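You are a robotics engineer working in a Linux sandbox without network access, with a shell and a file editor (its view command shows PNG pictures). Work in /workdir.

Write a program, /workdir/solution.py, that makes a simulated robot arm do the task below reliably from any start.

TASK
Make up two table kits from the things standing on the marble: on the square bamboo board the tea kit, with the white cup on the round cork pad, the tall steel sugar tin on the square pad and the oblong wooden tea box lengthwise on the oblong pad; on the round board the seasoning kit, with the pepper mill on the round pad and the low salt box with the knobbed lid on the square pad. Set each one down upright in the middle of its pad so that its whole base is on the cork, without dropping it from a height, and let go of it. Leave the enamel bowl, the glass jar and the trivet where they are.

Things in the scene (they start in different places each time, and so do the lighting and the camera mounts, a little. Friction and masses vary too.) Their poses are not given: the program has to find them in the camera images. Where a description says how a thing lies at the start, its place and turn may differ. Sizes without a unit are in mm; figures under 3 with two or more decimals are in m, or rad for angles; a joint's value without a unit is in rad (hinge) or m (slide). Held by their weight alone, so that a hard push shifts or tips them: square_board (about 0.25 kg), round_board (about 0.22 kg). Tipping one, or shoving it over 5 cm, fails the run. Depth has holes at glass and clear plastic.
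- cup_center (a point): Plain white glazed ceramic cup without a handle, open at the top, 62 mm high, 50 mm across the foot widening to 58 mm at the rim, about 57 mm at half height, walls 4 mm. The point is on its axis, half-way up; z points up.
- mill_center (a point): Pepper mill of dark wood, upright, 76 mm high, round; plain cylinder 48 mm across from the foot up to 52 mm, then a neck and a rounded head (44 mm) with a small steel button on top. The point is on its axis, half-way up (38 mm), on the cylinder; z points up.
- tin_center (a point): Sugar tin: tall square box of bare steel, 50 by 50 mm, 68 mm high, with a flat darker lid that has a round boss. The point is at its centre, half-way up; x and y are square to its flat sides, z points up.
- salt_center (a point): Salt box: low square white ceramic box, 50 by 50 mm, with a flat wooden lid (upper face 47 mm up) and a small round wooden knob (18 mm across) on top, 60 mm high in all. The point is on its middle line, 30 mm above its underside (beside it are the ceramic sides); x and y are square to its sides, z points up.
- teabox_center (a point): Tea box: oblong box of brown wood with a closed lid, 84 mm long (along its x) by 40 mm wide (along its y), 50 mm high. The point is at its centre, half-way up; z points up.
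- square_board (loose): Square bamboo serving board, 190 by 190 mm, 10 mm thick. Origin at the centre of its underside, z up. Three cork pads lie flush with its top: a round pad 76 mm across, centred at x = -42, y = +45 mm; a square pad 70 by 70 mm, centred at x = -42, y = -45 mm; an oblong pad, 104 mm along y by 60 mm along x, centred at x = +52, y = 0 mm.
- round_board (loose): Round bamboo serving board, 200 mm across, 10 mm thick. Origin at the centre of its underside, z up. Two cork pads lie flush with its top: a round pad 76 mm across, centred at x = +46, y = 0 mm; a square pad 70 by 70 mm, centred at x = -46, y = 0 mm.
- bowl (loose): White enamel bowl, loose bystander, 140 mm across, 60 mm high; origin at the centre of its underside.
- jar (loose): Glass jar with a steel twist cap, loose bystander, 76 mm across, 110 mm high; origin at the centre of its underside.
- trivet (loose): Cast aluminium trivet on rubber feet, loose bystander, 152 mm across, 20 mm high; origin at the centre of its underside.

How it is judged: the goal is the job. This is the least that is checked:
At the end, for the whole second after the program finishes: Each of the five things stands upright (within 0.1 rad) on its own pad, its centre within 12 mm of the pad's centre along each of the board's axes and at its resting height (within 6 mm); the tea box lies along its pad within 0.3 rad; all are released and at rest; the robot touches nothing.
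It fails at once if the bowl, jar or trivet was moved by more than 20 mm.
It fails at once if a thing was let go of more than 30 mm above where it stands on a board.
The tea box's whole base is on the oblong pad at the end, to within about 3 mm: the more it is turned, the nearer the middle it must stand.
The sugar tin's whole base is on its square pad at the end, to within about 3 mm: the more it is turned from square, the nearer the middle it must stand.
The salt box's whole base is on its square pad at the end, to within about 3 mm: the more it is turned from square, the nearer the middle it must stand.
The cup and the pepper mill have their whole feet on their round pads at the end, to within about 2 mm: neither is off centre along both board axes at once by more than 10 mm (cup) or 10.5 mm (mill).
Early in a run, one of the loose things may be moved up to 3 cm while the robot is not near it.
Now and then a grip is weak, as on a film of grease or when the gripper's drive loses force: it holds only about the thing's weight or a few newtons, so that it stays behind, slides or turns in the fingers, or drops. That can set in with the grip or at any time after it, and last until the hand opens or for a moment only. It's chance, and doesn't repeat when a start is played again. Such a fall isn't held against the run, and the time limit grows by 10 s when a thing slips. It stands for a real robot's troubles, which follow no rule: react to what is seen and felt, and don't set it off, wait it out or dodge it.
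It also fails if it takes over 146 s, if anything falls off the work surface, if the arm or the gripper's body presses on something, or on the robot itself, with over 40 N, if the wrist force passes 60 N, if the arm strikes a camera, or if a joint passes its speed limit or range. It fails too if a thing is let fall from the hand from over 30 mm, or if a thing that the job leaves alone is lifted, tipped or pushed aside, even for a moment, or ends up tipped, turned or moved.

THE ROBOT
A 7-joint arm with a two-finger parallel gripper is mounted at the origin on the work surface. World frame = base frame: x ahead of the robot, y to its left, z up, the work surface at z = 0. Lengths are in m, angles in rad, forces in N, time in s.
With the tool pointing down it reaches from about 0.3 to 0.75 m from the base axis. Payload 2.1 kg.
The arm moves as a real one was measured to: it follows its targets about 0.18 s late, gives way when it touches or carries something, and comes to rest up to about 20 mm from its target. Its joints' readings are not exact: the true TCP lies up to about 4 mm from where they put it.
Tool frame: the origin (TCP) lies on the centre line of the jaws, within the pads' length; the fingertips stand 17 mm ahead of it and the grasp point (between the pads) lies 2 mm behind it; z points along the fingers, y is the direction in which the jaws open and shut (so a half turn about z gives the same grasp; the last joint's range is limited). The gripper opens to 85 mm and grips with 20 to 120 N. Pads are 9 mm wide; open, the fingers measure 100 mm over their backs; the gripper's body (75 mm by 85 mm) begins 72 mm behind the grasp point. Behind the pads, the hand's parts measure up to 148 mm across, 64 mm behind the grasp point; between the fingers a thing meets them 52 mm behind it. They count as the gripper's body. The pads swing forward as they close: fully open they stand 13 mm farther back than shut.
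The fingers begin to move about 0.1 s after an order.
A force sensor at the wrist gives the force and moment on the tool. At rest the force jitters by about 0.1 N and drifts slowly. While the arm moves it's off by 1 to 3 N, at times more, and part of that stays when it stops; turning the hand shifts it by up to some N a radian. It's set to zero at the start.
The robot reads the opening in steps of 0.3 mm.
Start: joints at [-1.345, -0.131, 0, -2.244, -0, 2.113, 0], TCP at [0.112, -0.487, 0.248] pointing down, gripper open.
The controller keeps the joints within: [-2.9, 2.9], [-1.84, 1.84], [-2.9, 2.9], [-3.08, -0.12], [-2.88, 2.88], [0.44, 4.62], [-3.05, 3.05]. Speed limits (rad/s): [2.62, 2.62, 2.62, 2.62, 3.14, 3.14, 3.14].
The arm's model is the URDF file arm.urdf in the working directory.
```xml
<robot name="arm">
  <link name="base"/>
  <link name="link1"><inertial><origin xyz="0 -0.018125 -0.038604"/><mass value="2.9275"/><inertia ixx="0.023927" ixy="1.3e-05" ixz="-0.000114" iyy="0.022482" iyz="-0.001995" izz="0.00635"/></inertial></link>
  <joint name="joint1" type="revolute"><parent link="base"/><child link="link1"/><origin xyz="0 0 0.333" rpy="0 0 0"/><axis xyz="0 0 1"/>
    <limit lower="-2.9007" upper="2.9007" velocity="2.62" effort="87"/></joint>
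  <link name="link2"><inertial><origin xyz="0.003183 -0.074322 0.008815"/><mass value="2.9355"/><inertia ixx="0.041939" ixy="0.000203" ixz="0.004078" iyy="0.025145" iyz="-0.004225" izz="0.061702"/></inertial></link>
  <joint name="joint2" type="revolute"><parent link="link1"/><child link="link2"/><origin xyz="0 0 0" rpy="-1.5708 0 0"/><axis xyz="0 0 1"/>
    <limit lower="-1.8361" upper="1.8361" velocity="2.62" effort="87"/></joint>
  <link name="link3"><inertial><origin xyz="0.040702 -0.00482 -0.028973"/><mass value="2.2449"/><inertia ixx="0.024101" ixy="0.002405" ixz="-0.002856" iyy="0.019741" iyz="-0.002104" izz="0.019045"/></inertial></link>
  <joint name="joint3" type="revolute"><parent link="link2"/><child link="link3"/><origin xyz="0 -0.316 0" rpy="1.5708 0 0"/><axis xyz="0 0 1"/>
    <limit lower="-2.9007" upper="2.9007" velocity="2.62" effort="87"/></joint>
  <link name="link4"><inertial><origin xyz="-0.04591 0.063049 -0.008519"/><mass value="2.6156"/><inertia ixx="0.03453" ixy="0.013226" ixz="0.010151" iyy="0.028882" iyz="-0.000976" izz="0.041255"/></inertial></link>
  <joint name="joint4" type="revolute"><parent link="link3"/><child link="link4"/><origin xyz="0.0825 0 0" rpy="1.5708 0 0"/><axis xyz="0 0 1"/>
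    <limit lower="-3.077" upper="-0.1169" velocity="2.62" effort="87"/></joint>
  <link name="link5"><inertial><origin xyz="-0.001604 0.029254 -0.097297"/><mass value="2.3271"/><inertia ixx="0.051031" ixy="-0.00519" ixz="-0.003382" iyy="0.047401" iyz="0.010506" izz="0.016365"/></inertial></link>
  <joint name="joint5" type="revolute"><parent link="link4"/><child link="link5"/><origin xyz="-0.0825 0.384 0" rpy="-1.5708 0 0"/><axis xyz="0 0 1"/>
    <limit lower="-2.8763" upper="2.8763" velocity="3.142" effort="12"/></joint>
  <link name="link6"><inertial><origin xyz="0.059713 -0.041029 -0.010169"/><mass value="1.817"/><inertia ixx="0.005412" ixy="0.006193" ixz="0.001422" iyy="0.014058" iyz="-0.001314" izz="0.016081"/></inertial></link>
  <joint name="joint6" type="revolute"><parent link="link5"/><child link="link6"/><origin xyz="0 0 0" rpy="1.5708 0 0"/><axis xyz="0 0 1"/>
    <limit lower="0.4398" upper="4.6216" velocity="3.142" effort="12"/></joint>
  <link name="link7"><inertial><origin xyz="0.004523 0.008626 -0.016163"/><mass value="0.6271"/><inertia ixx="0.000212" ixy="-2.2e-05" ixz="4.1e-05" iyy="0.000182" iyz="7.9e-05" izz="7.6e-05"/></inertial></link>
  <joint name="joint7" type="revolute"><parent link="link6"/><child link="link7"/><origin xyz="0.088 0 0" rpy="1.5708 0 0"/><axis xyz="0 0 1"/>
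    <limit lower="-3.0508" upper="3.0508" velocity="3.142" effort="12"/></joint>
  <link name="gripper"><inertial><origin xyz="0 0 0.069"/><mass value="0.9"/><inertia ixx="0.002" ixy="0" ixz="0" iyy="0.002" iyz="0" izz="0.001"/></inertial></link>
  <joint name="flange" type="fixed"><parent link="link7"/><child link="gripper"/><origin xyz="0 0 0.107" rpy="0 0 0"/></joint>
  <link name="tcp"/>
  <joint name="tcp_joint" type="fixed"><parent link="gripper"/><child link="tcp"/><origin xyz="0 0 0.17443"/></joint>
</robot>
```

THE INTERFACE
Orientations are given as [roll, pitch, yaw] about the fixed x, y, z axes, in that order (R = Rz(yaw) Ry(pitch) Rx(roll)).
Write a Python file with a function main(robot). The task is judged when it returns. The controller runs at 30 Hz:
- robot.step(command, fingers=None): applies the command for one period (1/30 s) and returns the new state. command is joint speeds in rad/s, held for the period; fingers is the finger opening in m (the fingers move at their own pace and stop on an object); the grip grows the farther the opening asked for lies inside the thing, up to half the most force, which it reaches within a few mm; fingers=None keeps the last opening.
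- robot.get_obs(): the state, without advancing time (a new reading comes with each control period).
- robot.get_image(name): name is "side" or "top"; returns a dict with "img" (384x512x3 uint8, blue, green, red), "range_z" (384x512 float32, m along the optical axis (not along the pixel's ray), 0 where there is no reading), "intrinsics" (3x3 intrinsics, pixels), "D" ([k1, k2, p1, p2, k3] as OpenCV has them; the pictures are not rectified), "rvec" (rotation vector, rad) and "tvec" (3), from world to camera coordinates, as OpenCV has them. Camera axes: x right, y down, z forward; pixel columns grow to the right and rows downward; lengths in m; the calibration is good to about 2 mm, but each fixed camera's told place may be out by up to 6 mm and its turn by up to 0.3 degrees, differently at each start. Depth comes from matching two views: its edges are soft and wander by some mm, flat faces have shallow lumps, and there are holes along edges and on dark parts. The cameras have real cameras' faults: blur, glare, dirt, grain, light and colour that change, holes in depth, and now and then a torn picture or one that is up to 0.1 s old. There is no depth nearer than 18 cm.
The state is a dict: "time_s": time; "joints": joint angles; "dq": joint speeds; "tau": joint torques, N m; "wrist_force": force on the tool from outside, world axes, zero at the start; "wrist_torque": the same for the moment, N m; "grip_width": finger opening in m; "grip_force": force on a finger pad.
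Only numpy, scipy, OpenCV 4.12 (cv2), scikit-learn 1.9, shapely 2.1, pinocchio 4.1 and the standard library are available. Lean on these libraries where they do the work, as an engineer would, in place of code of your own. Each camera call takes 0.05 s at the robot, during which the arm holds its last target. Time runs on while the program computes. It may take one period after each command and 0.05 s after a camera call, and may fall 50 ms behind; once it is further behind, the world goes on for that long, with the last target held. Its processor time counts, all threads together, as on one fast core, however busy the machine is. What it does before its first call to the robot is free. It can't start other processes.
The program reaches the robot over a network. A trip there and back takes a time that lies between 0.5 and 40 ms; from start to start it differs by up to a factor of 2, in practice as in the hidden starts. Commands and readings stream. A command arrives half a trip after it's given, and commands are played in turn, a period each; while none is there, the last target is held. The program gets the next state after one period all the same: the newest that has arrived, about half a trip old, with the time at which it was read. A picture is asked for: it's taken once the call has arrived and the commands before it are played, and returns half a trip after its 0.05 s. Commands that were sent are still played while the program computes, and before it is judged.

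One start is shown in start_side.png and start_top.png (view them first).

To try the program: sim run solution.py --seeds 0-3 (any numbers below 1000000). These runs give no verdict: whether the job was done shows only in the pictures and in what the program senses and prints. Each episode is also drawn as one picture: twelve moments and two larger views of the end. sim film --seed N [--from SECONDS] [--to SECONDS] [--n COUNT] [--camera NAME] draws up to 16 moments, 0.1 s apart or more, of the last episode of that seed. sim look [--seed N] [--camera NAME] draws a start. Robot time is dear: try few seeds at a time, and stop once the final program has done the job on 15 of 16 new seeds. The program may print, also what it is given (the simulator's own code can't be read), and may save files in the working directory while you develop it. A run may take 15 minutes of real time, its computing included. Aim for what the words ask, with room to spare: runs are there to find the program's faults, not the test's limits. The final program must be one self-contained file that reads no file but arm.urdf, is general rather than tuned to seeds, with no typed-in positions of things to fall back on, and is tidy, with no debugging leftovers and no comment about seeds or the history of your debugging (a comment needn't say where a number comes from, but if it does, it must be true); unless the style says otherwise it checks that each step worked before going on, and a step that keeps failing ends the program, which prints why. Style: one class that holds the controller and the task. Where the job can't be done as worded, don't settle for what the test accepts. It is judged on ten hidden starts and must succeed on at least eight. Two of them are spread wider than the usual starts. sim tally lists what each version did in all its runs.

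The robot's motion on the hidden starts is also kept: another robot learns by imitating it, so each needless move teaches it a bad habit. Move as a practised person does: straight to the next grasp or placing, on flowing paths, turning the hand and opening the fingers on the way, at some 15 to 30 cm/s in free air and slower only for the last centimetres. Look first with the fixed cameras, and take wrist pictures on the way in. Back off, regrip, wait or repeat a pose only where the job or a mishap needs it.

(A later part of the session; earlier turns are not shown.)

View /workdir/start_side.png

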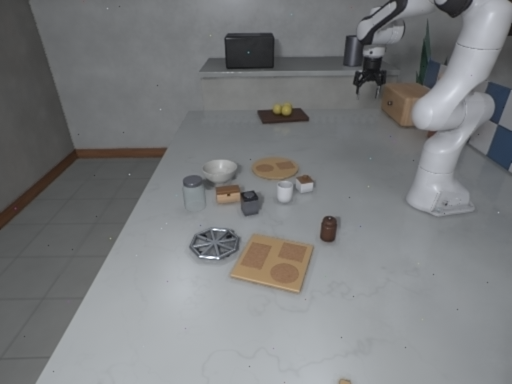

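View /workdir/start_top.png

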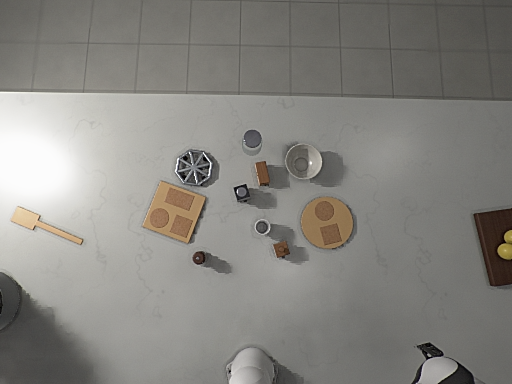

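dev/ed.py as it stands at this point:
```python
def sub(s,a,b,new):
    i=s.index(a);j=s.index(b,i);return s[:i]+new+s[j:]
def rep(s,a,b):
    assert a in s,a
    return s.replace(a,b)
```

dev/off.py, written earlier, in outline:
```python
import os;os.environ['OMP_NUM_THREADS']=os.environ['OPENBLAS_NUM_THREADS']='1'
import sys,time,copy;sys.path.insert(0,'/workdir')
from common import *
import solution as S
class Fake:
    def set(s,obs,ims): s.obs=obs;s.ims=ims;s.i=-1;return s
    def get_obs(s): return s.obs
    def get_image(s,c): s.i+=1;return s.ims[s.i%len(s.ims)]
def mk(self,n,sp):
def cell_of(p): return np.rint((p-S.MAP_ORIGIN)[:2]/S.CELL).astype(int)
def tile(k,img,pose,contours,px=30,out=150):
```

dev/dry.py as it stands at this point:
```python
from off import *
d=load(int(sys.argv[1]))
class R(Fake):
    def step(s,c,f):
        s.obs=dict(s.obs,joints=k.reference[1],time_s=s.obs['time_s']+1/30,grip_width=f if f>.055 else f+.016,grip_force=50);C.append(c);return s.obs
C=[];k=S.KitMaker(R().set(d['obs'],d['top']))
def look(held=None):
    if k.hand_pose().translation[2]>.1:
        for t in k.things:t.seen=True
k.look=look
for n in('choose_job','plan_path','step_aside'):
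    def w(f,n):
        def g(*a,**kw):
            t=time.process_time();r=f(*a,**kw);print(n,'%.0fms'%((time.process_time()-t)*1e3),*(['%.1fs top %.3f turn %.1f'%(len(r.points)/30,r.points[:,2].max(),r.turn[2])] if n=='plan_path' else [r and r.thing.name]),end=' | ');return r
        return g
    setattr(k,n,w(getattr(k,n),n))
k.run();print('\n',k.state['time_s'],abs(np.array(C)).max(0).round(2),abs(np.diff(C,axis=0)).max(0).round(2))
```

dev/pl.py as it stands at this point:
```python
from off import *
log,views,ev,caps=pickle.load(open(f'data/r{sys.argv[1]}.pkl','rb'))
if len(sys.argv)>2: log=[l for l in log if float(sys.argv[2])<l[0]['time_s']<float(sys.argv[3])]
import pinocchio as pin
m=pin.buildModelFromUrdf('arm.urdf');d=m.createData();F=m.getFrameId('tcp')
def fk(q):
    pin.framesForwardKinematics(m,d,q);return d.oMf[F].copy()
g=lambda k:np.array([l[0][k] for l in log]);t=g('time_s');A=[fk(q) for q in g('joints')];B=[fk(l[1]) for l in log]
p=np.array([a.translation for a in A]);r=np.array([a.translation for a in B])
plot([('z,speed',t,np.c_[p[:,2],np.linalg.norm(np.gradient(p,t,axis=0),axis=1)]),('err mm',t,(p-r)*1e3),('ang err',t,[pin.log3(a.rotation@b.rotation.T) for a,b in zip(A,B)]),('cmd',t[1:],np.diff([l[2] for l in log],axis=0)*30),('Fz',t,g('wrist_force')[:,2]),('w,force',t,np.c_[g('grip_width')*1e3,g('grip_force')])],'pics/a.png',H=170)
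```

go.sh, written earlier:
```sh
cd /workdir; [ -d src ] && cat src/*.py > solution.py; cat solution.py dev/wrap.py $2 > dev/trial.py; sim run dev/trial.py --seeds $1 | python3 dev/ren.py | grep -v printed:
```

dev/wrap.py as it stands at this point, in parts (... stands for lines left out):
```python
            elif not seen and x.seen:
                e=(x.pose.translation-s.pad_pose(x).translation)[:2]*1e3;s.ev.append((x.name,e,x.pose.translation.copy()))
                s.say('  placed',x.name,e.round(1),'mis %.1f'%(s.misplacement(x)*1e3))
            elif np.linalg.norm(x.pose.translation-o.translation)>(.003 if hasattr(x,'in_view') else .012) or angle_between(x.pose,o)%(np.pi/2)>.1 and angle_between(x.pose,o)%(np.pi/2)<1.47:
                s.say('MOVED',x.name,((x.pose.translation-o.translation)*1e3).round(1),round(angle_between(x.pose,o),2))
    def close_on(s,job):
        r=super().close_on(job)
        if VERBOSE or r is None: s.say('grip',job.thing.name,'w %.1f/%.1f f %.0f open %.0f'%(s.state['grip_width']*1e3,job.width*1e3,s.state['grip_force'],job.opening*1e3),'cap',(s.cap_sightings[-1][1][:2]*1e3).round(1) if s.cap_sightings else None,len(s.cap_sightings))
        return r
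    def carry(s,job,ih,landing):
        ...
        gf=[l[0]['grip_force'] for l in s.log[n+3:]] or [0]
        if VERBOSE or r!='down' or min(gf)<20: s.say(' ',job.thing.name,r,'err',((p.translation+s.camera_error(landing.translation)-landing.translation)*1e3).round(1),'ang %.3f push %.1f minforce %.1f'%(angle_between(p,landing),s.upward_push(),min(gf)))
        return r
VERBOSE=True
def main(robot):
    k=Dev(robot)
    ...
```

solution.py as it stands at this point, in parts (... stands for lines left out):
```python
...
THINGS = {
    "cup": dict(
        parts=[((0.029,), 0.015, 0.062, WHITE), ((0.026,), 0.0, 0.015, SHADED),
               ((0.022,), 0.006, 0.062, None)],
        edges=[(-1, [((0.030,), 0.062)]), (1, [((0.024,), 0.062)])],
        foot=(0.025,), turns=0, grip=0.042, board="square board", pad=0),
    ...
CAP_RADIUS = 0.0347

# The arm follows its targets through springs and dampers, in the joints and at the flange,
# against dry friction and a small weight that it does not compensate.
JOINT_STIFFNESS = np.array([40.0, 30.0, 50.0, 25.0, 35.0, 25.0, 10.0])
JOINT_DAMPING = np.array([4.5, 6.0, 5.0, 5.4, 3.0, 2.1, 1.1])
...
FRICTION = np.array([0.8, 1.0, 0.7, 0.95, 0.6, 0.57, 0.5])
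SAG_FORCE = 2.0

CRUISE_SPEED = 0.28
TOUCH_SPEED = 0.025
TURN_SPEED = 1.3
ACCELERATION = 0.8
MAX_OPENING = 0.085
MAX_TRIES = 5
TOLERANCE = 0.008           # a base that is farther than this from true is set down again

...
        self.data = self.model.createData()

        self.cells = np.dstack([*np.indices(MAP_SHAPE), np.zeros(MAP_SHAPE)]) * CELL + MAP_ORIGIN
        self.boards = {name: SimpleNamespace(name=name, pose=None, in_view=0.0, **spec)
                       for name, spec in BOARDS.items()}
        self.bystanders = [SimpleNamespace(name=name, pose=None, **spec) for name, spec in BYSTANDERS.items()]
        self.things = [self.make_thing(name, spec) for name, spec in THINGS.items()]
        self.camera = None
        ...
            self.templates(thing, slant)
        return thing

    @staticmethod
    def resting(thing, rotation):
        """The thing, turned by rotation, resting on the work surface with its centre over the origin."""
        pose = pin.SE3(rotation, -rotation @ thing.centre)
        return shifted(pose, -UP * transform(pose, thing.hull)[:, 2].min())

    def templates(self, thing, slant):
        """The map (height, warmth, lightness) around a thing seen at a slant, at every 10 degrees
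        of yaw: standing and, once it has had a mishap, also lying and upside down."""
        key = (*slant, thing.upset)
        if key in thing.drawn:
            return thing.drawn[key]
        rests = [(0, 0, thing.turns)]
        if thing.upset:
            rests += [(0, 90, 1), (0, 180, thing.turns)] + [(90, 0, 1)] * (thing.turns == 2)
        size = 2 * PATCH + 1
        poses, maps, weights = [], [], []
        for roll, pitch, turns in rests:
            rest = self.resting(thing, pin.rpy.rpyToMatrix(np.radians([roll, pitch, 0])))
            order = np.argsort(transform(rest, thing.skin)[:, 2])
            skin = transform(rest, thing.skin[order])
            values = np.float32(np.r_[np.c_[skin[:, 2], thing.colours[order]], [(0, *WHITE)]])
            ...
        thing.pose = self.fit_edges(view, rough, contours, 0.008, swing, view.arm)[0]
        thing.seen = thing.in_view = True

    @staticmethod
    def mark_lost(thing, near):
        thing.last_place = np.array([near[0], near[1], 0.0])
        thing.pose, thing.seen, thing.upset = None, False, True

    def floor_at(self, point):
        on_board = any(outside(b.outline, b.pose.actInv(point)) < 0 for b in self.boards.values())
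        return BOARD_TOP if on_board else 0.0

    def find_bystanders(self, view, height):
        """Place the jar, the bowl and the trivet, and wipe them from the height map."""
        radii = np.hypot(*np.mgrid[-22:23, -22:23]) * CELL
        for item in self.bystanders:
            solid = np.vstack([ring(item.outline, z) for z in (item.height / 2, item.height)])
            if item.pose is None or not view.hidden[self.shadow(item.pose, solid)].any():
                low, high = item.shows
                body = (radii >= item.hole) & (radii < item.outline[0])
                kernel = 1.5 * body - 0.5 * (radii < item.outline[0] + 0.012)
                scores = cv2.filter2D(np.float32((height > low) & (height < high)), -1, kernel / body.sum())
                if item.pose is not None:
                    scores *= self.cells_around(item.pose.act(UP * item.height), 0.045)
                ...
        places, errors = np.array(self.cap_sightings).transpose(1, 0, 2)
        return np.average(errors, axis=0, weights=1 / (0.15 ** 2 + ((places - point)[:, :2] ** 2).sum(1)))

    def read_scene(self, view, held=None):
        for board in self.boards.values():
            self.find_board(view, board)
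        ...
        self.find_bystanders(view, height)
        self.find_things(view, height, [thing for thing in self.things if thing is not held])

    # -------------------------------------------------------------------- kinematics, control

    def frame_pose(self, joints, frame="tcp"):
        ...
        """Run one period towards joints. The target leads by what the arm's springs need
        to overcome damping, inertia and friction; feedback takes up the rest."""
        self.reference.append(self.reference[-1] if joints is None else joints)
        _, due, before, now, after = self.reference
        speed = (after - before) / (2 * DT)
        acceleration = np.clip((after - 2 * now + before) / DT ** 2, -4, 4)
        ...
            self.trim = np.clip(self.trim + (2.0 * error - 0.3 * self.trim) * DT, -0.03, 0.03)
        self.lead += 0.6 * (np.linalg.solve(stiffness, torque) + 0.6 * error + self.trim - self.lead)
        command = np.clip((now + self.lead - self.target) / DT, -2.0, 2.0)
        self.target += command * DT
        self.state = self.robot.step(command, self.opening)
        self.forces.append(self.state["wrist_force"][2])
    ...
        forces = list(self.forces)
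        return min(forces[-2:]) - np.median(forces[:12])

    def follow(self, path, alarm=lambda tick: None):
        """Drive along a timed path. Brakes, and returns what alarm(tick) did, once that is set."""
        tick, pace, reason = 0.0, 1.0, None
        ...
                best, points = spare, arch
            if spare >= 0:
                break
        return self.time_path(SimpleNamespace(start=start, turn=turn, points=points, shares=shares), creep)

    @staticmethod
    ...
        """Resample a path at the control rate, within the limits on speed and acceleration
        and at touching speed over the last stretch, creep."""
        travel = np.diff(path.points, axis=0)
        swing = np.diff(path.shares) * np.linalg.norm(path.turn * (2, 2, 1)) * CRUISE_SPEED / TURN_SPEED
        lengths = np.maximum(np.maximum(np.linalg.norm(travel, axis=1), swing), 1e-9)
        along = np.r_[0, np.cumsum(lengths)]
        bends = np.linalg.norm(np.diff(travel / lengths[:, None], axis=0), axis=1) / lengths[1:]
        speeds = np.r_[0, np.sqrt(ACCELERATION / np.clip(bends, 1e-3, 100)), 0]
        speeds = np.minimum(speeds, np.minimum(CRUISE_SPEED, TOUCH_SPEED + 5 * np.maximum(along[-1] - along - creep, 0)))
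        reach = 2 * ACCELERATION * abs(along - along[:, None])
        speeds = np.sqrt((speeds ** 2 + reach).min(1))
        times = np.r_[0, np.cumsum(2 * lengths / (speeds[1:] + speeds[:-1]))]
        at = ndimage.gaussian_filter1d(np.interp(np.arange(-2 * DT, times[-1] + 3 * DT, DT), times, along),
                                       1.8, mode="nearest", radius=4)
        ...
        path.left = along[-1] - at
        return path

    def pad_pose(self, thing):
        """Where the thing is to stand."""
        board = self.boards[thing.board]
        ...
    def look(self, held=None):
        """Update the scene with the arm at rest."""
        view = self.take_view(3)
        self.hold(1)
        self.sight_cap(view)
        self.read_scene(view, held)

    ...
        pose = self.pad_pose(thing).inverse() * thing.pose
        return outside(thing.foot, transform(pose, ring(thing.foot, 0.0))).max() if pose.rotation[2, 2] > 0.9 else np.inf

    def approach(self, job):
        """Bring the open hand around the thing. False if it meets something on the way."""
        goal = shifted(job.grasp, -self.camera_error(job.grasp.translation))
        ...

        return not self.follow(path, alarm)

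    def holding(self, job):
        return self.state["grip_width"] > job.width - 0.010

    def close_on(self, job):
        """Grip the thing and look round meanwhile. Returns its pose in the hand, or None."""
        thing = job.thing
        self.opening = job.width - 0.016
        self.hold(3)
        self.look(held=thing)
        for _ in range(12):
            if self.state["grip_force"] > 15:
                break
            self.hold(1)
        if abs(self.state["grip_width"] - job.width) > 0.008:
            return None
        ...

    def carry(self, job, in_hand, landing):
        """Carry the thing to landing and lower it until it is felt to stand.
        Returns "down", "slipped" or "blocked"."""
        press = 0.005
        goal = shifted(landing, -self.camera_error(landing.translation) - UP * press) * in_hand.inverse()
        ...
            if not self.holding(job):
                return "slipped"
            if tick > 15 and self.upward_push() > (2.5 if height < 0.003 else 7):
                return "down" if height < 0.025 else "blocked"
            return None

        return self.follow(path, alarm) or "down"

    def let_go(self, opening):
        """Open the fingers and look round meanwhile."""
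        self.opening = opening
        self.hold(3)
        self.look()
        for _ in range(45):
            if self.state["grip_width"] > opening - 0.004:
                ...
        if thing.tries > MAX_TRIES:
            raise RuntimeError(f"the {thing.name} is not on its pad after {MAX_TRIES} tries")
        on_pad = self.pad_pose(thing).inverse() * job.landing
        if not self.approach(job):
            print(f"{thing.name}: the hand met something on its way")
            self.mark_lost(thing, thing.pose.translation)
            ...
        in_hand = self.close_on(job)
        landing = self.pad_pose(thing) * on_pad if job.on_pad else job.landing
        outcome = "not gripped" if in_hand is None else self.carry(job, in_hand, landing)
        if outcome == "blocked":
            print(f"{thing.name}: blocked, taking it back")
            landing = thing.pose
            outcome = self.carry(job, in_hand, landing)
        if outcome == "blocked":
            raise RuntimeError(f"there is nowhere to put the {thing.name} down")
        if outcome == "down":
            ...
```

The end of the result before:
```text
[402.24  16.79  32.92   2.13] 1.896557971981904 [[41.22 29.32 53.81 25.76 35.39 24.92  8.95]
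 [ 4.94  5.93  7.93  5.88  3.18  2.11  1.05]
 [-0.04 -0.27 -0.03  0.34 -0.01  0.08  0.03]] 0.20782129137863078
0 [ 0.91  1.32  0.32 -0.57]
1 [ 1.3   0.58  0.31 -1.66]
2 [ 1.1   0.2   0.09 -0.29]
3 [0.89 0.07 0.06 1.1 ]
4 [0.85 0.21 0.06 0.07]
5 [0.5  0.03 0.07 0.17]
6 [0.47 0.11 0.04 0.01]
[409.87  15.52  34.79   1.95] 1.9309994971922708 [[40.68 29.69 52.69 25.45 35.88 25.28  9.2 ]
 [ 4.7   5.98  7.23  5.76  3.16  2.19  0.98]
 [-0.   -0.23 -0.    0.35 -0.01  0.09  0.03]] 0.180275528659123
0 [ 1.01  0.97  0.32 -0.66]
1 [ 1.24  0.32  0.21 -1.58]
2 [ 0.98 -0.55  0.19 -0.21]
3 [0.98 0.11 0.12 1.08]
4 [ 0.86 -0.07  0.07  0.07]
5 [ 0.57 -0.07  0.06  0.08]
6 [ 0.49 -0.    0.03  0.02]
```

```bash
cd /workdir; python3 - <<'E'
import sys;sys.path.insert(0,'dev')
from ed import *
s=open('solution.py').read()
s=rep(s,"((0.022,), 0.006","((0.0245,), 0.006")
s=sub(s,"# against dry friction","CRUISE_SPEED",'''# against dry friction and small steady torques. Fitted to its recorded motion.
JOINT_STIFFNESS = np.array([40.0, 30.0, 50.0, 25.0, 35.0, 25.0, 10.0])
JOINT_DAMPING = np.array([4.5, 6.0, 5.0, 5.4, 3.1, 2.1, 1.1])
FLANGE_STIFFNESS = np.repeat([400.0, 15.0], 3)
FLANGE_DAMPING = np.repeat([37.0, 2.0], 3)
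FRICTION = np.array([0.95, 1.1, 0.95, 0.95, 0.8, 0.55, 0.48])
STEADY_TORQUE = np.array([-0.5, -1.25, -0.2, 0.75, 0.05, 0.0, 0.0])
THING_WEIGHT = 1.5

''')
s=sub(s,"        _, due, before, now, after","        self.target += command",'''        due, _, before, now, after = self.reference
        speed = (after - before) / (2 * DT)
        acceleration = np.clip((after - 2 * now + before) / DT ** 2, -3, 3)
        flange = self.jacobian(now, "gripper")
        stiffness = np.diag(JOINT_STIFFNESS) + flange.T * FLANGE_STIFFNESS @ flange
        damping = np.diag(JOINT_DAMPING) + flange.T * FLANGE_DAMPING @ flange
        torque = pin.rnea(self.model, self.data, now, speed, acceleration).copy()
        torque += damping @ (speed + acceleration * DT) - pin.computeGeneralizedGravity(self.model, self.data, now)
        torque += FRICTION * np.tanh(speed / 0.015) + STEADY_TORQUE
        torque += THING_WEIGHT * flange[2] * (correct and self.state["grip_force"] > 1)
        error = np.zeros(7)
        if correct:
            error = due - self.state["joints"]
            error *= min(1.0, 0.015 / (abs(error).max() + 1e-9))
            self.trim = np.clip(self.trim + (2.0 * error - 0.5 * self.trim) * DT, -0.03, 0.03)
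        self.lead += 0.55 * (np.linalg.solve(stiffness, torque) + 0.5 * error + self.trim - self.lead)
        command = np.clip((now + self.lead - self.target) / DT, -2.0, 2.0)
''')
s=sub(s,"        times = np.r_[0, np.cumsum(2","    def pad_pose",'''        peak = speeds.argmax()      # speed up once and slow down once
        speeds = np.r_[np.minimum.accumulate(speeds[:peak][::-1])[::-1], np.minimum.accumulate(speeds[peak:])]
        times = np.r_[0, np.cumsum(2 * lengths / (speeds[1:] + speeds[:-1]))]
        ticks = np.arange(-5 * DT, times[-1] + 4 * DT, DT)
        *place, path.shares, at = (ndimage.gaussian_filter1d(np.interp(ticks, times, column), 3.0, mode="nearest")
                                   for column in (*path.points.T, path.shares, along))
        path.points = np.column_stack(place)
        path.speeds = np.gradient(at, DT)
        path.left = along[-1] - at
        return path

''')
s=rep(s,"ACCELERATION = 0.8","ACCELERATION = 0.9").replace("CRUISE_SPEED = 0.28","CRUISE_SPEED = 0.27")
s=rep(s,"TOUCH_SPEED + 5 *","TOUCH_SPEED + 4 *")
open('solution.py','w').write(s)
E
cat > dev/dry.py <<'E'
from off import *
import pinocchio as pin
exec(open('dev/wrap.py').read(),S.__dict__)
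m=pin.buildModelFromUrdf('arm.urdf');dd=m.createData();G=m.getFrameId('gripper')
d=load(int(sys.argv[1]))
class R(Fake):
    q=None
    def step(s,c,f):
        if s.q is None: s.q=s.obs['joints'].copy();s.v=np.zeros(7);s.T=[s.q.copy()]*4;s.fr=np.zeros(7)
        s.T=s.T[1:]+[s.T[-1]+c/30];h=1/300;F=np.array([1,1.2,1,.95,.85,.55,.49])
        for i in range(10):
            qt=s.T[0]+(s.T[1]-s.T[0])*(i+1.5)/10;J=pin.computeFrameJacobian(m,dd,s.q,G,pin.LOCAL_WORLD_ALIGNED)
            K=np.diag(S.JOINT_STIFFNESS)+J.T*S.FLANGE_STIFFNESS@J;D=np.diag(S.JOINT_DAMPING)+J.T*S.FLANGE_DAMPING@J
            M=pin.crba(m,dd,s.q).copy()+np.diag([.25,.2,.2,.1,.07,.06,.04]);W=np.linalg.inv(M+h*D)*h
            v=s.v+W@(K@(qt-s.q)-D@s.v-(pin.rnea(m,dd,s.q,s.v,0*s.v).copy()-pin.computeGeneralizedGravity(m,dd,s.q))-[-.6,-1.35,-.25,.75,.07,0,0]+s.fr)
            for _ in range(4):
                for j in range(7):
                    n=min(F[j],max(-F[j],s.fr[j]-v[j]/W[j,j]));v+=W[:,j]*(n-s.fr[j]);s.fr[j]=n
            s.v=v;s.q=s.q+h*v
        s.obs=dict(s.obs,joints=s.q,dq=s.v,time_s=s.obs['time_s']+1/30,grip_width=f if f>.055 else f+.016,grip_force=50*(f<.055));return s.obs
k=S.Dev(R().set(d['obs'],d['top']))
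def look(held=None):
    k.hold(8)
    if k.hand_pose().translation[2]>.1:
        for t in k.things:t.seen=True
k.look=look;k.has_moved=lambda *a:False
k.run();pickle.dump((k.log,0,0,0),open('data/rdry.pkl','wb'))
E
python3 dev/dry.py 0 | grep down; python3 dev/pl.py dry 0 17
```

View /workdir/pics/a.png

```text
5.80   salt box down err [ 0.5  0.3 -3.4] ang 0.003 push 0.0 minforce 50.0
12.57   sugar tin down err [-0.1  0.9 -4.2] ang 0.006 push 0.0 minforce 50.0
18.77   tea box down err [ 0.5 -0.7 -4.1] ang 0.000 push 0.0 minforce 50.0
25.20   pepper mill down err [-0.1 -1.3 -4.3] ang 0.006 push 0.0 minforce 50.0
32.43   cup down err [-0.8 -0.1 -4.3] ang 0.003 push 0.0 minforce 50.0
```

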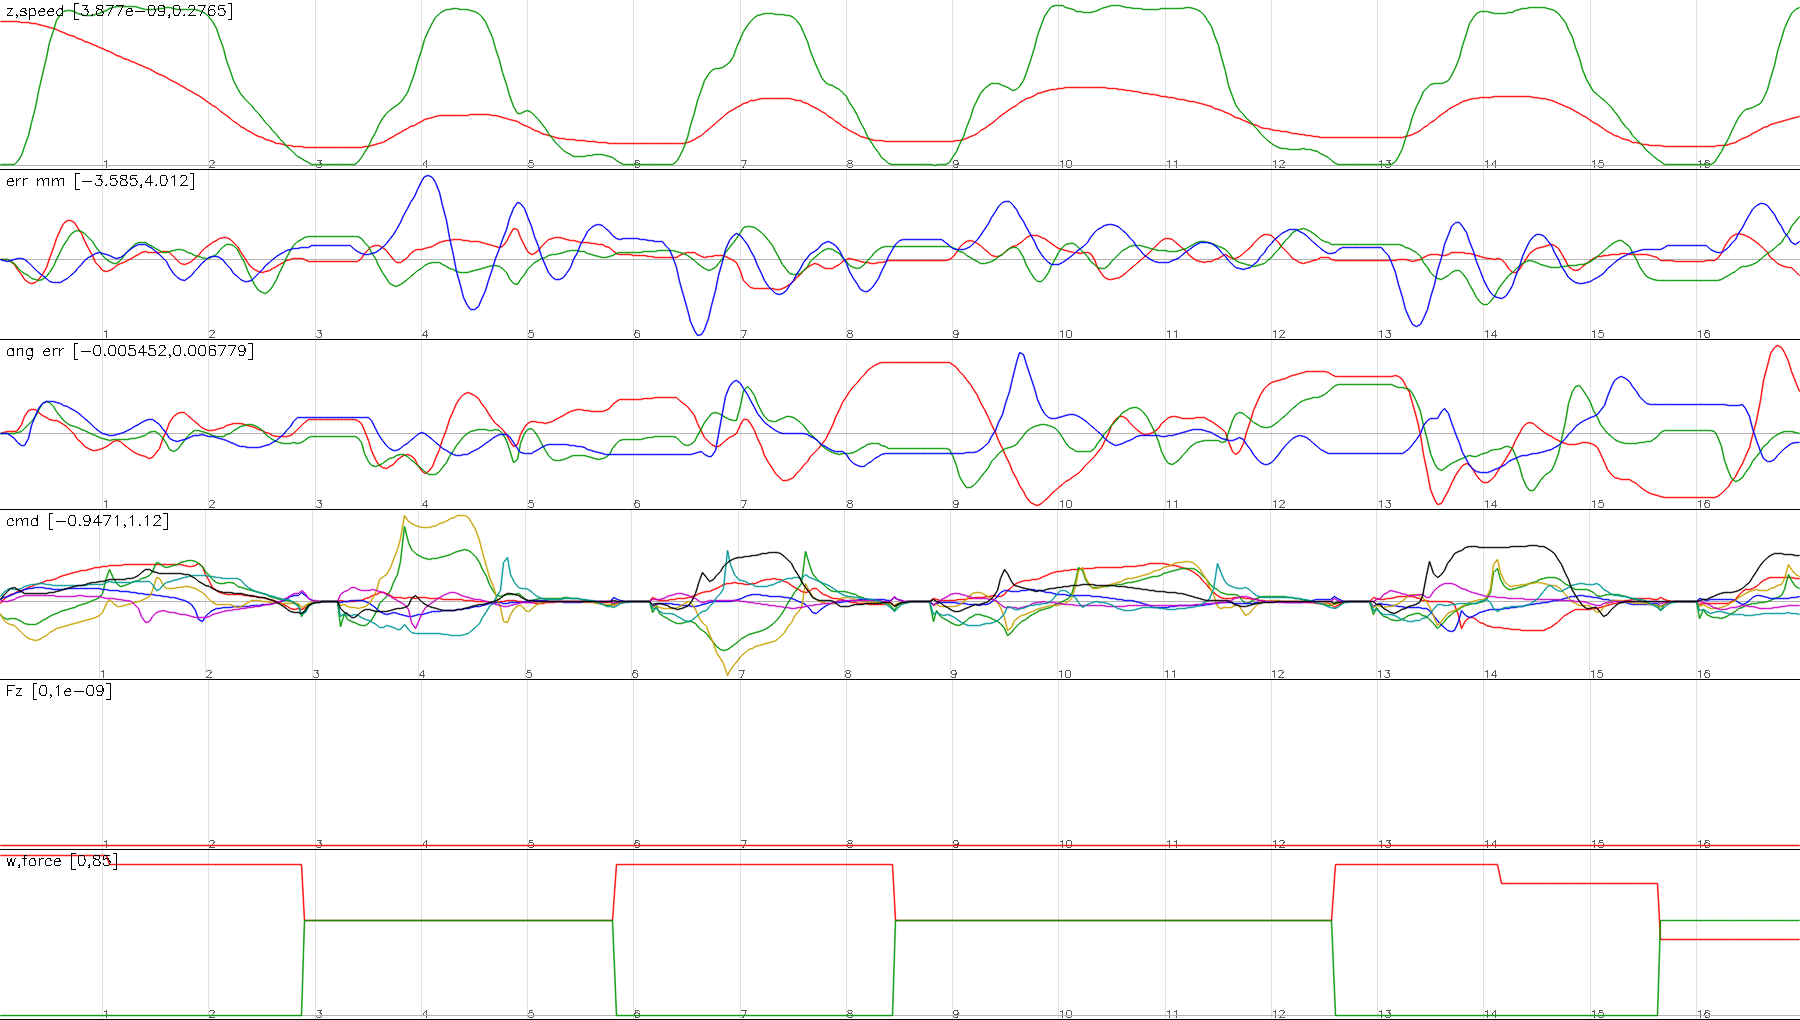

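```bash
cd /workdir; python3 - <<'E'
import sys;sys.path.insert(0,'dev')
from ed import *
s=open('solution.py').read()
s=sub(s,"    def read_scene","    # -------------------------------------------------------------------- kinematics",'''    def relief(self, view):
        """The height map without the boards."""
        height = view.height.copy()
        for board in self.boards.values():
            height[self.shadow(board.pose, ring(board.outline, BOARD_TOP)) & view.known] -= BOARD_TOP
        return height

    def read_scene(self, view, held=None):
        for board in self.boards.values():
            self.find_board(view, board)
        if all(board.pose is not None for board in self.boards.values()):
            height = self.relief(view)
            self.find_bystanders(view, height)
            self.find_things(view, height, [thing for thing in self.things if thing is not held])

''')
s=rep(s,"points=points, shares=shares), creep)","points=points, shares=shares,\n                                              body=body, held=held, glanced=False), creep)")
s=sub(s,"    def approach","    def holding",'''    def glance(self, path, tick, item):
        """Early on, the thing or board that a path leads to may yet be moved. Take a last picture
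        before the arm covers it and bend the path after it. Returns "moved" if that won't do."""
        is_board = item.name in self.boards
        if path.glanced or self.state["time_s"] > EARLY:
            return None
        if not self.hides(self.reference[-1], path.points[-1:], 0.02 if is_board else 0.07):
            return None
        path.glanced = True
        if tick < 15:
            return None
        before = item.pose
        for _ in range(2):      # a second picture has to confirm a move
            view, item.pose = self.take_view(1), before
            if is_board:
                self.find_board(view, item)
            else:
                self.find_things(view, self.relief(view), [item])
            if item.pose is not None and np.linalg.norm(item.pose.translation - before.translation) < 0.004:
                item.pose = before
                return None
        if item.pose is None or np.linalg.norm(path.points[tick, :2] - path.points[-1, :2]) < 0.06:
            return "moved"
        shift = item.pose.translation - before.translation
        item.pose = shifted(before, shift)
        progress = (path.shares[tick:] - path.shares[tick]) / (1 - path.shares[tick])
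        path.points[tick:] += np.outer(progress ** 2, shift)
        swept = np.array([transform(self.pose_on(path, k), path.body) for k in range(tick, len(path.points), 3)])
        return "moved" if self.clearance(swept, path.held).min() < 0.003 else None

    def approach(self, job):
        """Bring the open hand around the thing. Returns None, "moved" or "bumped"."""
        goal = shifted(job.grasp, -self.camera_error(job.grasp.translation))
        path = self.plan_path(goal, self.hand_points(max(self.opening, job.opening)))

        def alarm(tick):
            if tick > 15 and self.upward_push() > 7:
                return "bumped"
            if path.shares[tick] > 0.4:
                self.opening = job.opening if tick < len(path.points) - 4 else job.width - SQUEEZE
            return self.glance(path, tick, job.thing)

        return self.follow(path, alarm)

''')
s=rep(s,"""        self.opening = job.width - 0.016
        self.hold(3)
""","        self.hold(1)\n")
s=rep(s,"""        self.opening = opening
        self.hold(3)
""","        self.opening = opening\n        self.hold(1)\n")
s=rep(s,'Returns "down", "slipped" or "blocked".','Returns "down", "slipped", "blocked" or, if the board has, "moved".')
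s=rep(s,'''else "blocked"
            return None
''','''else "blocked"
            return self.glance(path, tick, self.boards[job.thing.board]) if job.on_pad else None
''')
s=sub(s,"        if not self.approach(job):","        if outcome == \"blocked\":\n            raise",'''        outcome = self.approach(job)
        if outcome == "moved":
            return
        in_hand = None if outcome else self.close_on(job)
        if in_hand is None:
            outcome = outcome or "not gripped"
        while outcome in (None, "moved"):
            landing = self.pad_pose(thing) * on_pad if job.on_pad else job.landing
            outcome = self.carry(job, in_hand, landing)
        if outcome == "blocked":
            print(f"{thing.name}: blocked, taking it back")
            landing, job.on_pad = thing.pose, False
            outcome = self.carry(job, in_hand, landing)
''')
s=sub(s,"    def follow","    def hold(",'''    @staticmethod
    def pose_on(path, tick):
        ticks = np.arange(len(path.points))
        *place, share = (np.interp(tick, ticks, column) for column in (*path.points.T, path.shares))
        return pin.SE3(pin.exp3(share * path.turn) @ path.start.rotation, np.array(place))

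    def follow(self, path, alarm=lambda tick: None):
        """Drive along a timed path. Once alarm(tick) gives a reason, brake and return it."""
        clock, pace, reason = 0.0, 1.0, None
        last = len(path.points) - 1
        while clock < last and pace > 0:
            clock += pace
            self.step(self.solve_ik(self.reference[-1], self.pose_on(path, clock)), correct=not reason)
            tick = min(int(clock), last)
            reason = reason or alarm(tick)
            if reason:
                pace -= min(0.5, ACCELERATION * DT / max(path.speeds[tick], 0.01))
        return reason

''')
s=rep(s,"MAX_TRIES = 5","SQUEEZE = 0.016             # how far inside a thing the fingers are told to go\nEARLY = 12.0                # s; until then the arm checks on its way that its goal is still there\nMAX_TRIES = 5")
s=rep(s,"pose=None, in_view=0.0, **spec)\n                       for","pose=None, **spec) for")
open('solution.py','w').write(s)
w=open('dev/wrap.py').read()
w=w.replace("(.003 if hasattr(x,'in_view') else .012)","(.012 if hasattr(x,'hole') else .003)").replace("VERBOSE=True","""    def glance(s,path,tick,item):
        b=item.pose;r=super().glance(path,tick,item)
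        if s.shots:
            if VERBOSE or r or len(s.shots)>1: s.say('glance',item.name,len(s.shots),getattr(item,'in_view',''),'left %.2f'%path.left[tick],r,item.pose and ((item.pose.translation-b.translation)*1e3).round(1))
            s.shots=[]
        return r
VERBOSE=True""").replace("if VERBOSE or r is None: s.say('grip'","if r is None: s.say('grip'")
open('dev/wrap.py','w').write(w)
E
python3 dev/dry.py 0 | tail -8 && bash dev/go.sh 2-5
```

```text
4.07 glance round board 1  left 0.19 None [0. 0. 0.]
5.73   salt box down err [ 0.5  0.3 -3.4] ang 0.003 push 0.0 minforce 50.0
6.83 glance sugar tin 1 True left 0.23 None [0. 0. 0.]
10.57 glance square board 1  left 0.23 None [0. 0. 0.]
12.37   sugar tin down err [-0.1  0.9 -4.2] ang 0.006 push 0.0 minforce 50.0
18.43   tea box down err [ 0.5 -0.7 -4.1] ang 0.000 push 0.0 minforce 50.0
24.73   pepper mill down err [-0.1 -1.3 -4.3] ang 0.006 push 0.0 minforce 50.0
31.83   cup down err [-0.8 -0.1 -4.3] ang 0.003 push 0.0 minforce 50.0
seed 2: ran (36.0 s, 0.63 s of it while the program computed)
  peaks (forces smoothed over 0.04 s; joint_speed as a share of its limit): {'wrist_N': 8.23, 'joint_speed': 0.4}
    2.38 glance sugar tin 1 True left 0.17 None [0. 0. 0.]
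    5.85 glance square board 1  left 0.20 None [0. 0. 0.]
    7.47   sugar tin down err [0.9 2.5 0.6] ang 0.005 push 2.9 minforce 63.8
    7.69 MOVED tea box [10. 28.  0.] 0.02
    8.93 glance tea box 1 True left 0.20 None [0. 0. 0.]
    10.54   placed sugar tin [0.2 2.9] mis 3.8
    11.83 glance square board 1  left 0.24 None [0. 0. 0.]
    13.52   tea box down err [ 2.4 -0.8  1.6] ang 0.006 push 3.3 minforce 60.6
    16.33   placed tea box [ 5.1 -1.3] mis 6.4
    19.53   cup down err [0.6 1.1 0.3] ang 0.003 push 3.5 minforce 66.5
    22.38   placed cup [-0.8  0.9] mis 1.2
    25.90   salt box down err [ 0.3 -0.9  0.7] ang 0.005 push 2.5 minforce 64.6
    32.25   pepper mill down err [ 0.2 -1.2  0.1] ang 0.004 push 2.5 minforce 63.1
    34.60   placed pepper mill [1.6 3. ] mis 3.4
    34.60   placed salt box [-2.8 -1.3] mis 3.3
    DONE [1.2, 3.8, 5.9, 3.4, 3.3] [1, 1, 1, 1, 1]
seed 3: ran (35.51 s, 0.52 s of it while the program computed)
  peaks (forces smoothed over 0.04 s; joint_speed as a share of its limit): {'wrist_N': 9.96, 'joint_speed': 0.48}
    2.73 glance salt box 1 True left 0.18 None [0. 0. 0.]
    5.98 glance round board 1  left 0.27 None [0. 0. 0.]
    8.03   salt box down err [ 1.3  0.3 -0.3] ang 0.003 push 2.6 minforce 45.2
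    8.27 MOVED cup [-19.    0.5   0. ] 0.0
    9.33 glance tea box 1 True left 0.17 None [0. 0. 0.]
    10.85   placed salt box [3.1 0.5] mis 3.6
    14.08   tea box down err [ 0.4 -1.3  0.9] ang 0.006 push 2.7 minforce 60.8
    17.14   placed tea box [2.2 0.8] mis 2.9
    19.41   cup down err [ 1.1 -0.9 -0.2] ang 0.005 push 2.6 minforce 64.0
    22.76   placed cup [1.7 0.4] mis 1.7
    25.68   pepper mill down err [ 1.1  1.6 -0.1] ang 0.006 push 2.8 minforce 62.7
    31.81   sugar tin down err [ 0.6 -1.3  0.4] ang 0.004 push 3.4 minforce 64.0
    32.04   placed pepper mill [ 1.8 -0.6] mis 1.9
    34.10   placed sugar tin [ 2.7 -0.6] mis 3.0
    DONE [2.2, 3.0, 2.8, 1.4, 2.6] [1, 1, 1, 1, 1]
seed 4: ran (35.13 s, 0.73 s of it while the program computed)
  peaks (forces smoothed over 0.04 s; joint_speed as a share of its limit): {'wrist_N': 8.51, 'joint_speed': 0.48}
    2.77 glance salt box 1 True left 0.20 None [0. 0. 0.]
    4.45 MOVED square board [-7.7 17.2  0. ] 0.0
    7.08   salt box down err [-0.1 -0.1 -0.4] ang 0.003 push 3.2 minforce 63.7
    8.60 glance pepper mill 1 True left 0.24 None [0. 0. 0.]
    10.41   placed salt box [2.8 1.8] mis 3.9
    11.82 glance round board 1  left 0.27 None [0. 0. 0.]
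    13.74   pepper mill down err [ 0.5 -1.1  0.8] ang 0.003 push 2.9 minforce 62.9
    16.66   placed pepper mill [1.9 1.7] mis 2.6
    20.26   cup down err [ 0.9  1.  -0.2] ang 0.004 push 2.7 minforce 65.4
    23.13 MOVED salt box [-5.  -2.5  0. ] 0.0
    25.67   tea box down err [ 0.6 -0.3  0.1] ang 0.003 push 2.9 minforce 60.3
    25.89 MOVED salt box [5. 3. 0.] 0.0
    28.54   placed cup [ 5.7 -2.9] mis 6.4
    31.38   sugar tin down err [1.2 1.6 0.1] ang 0.004 push 3.4 minforce 64.0
    33.66   placed sugar tin [1.3 1.4] mis 2.1
    33.66   placed tea box [-5.3  1.3] mis 6.5
    DONE [6.4, 2.1, 6.5, 2.6, 3.5] [1, 1, 1, 1, 1]
seed 5: ran (35.51 s, 0.64 s of it while the program computed)
  peaks (forces smoothed over 0.04 s; joint_speed as a share of its limit): {'wrist_N': 9.69, 'joint_speed': 0.33}
    2.49 glance salt box 1 True left 0.18 None [0. 0. 0.]
    4.10 MOVED tea box [ 19.5 -14.    0. ] 0.01
    6.10 glance round board 1  left 0.25 None [0. 0. 0.]
    8.03   salt box down err [1.6 0.4 0.1] ang 0.003 push 3.3 minforce 64.2
    9.37 glance pepper mill 1 True left 0.20 None [0. 0. 0.]
    11.01   placed salt box [ 4. -1.] mis 3.8
    13.07   pepper mill down err [1.6 1.2 0.6] ang 0.004 push 3.1 minforce 63.1
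    19.25   cup down err [ 0.5 -1.3 -0.4] ang 0.004 push 2.4 minforce 64.4
    19.47   placed pepper mill [1.2 1.4] mis 1.9
    22.59   placed cup [1.9 4.7] mis 5.0
    25.98   tea box down err [ 0.5 -1.7  0.8] ang 0.005 push 2.6 minforce 60.2
    28.82   placed tea box [ 0.9 -0.3] mis 1.7
    31.76   sugar tin down err [ 0.5 -1.4  0.1] ang 0.005 push 2.9 minforce 64.8
    34.11   placed sugar tin [ 1.5 -0.4] mis 2.4
    DONE [5.7, 2.4, 0.8, 1.9, 4.5] [1, 1, 1, 1, 1]
seed 2 drawn, picture: /workdir/pics/film_29_2.png
seed 3 drawn, picture: /workdir/pics/film_29_3.png
seed 4 drawn, picture: /workdir/pics/film_29_4.png
seed 5 drawn, picture: /workdir/pics/film_29_5.png
4 run
```

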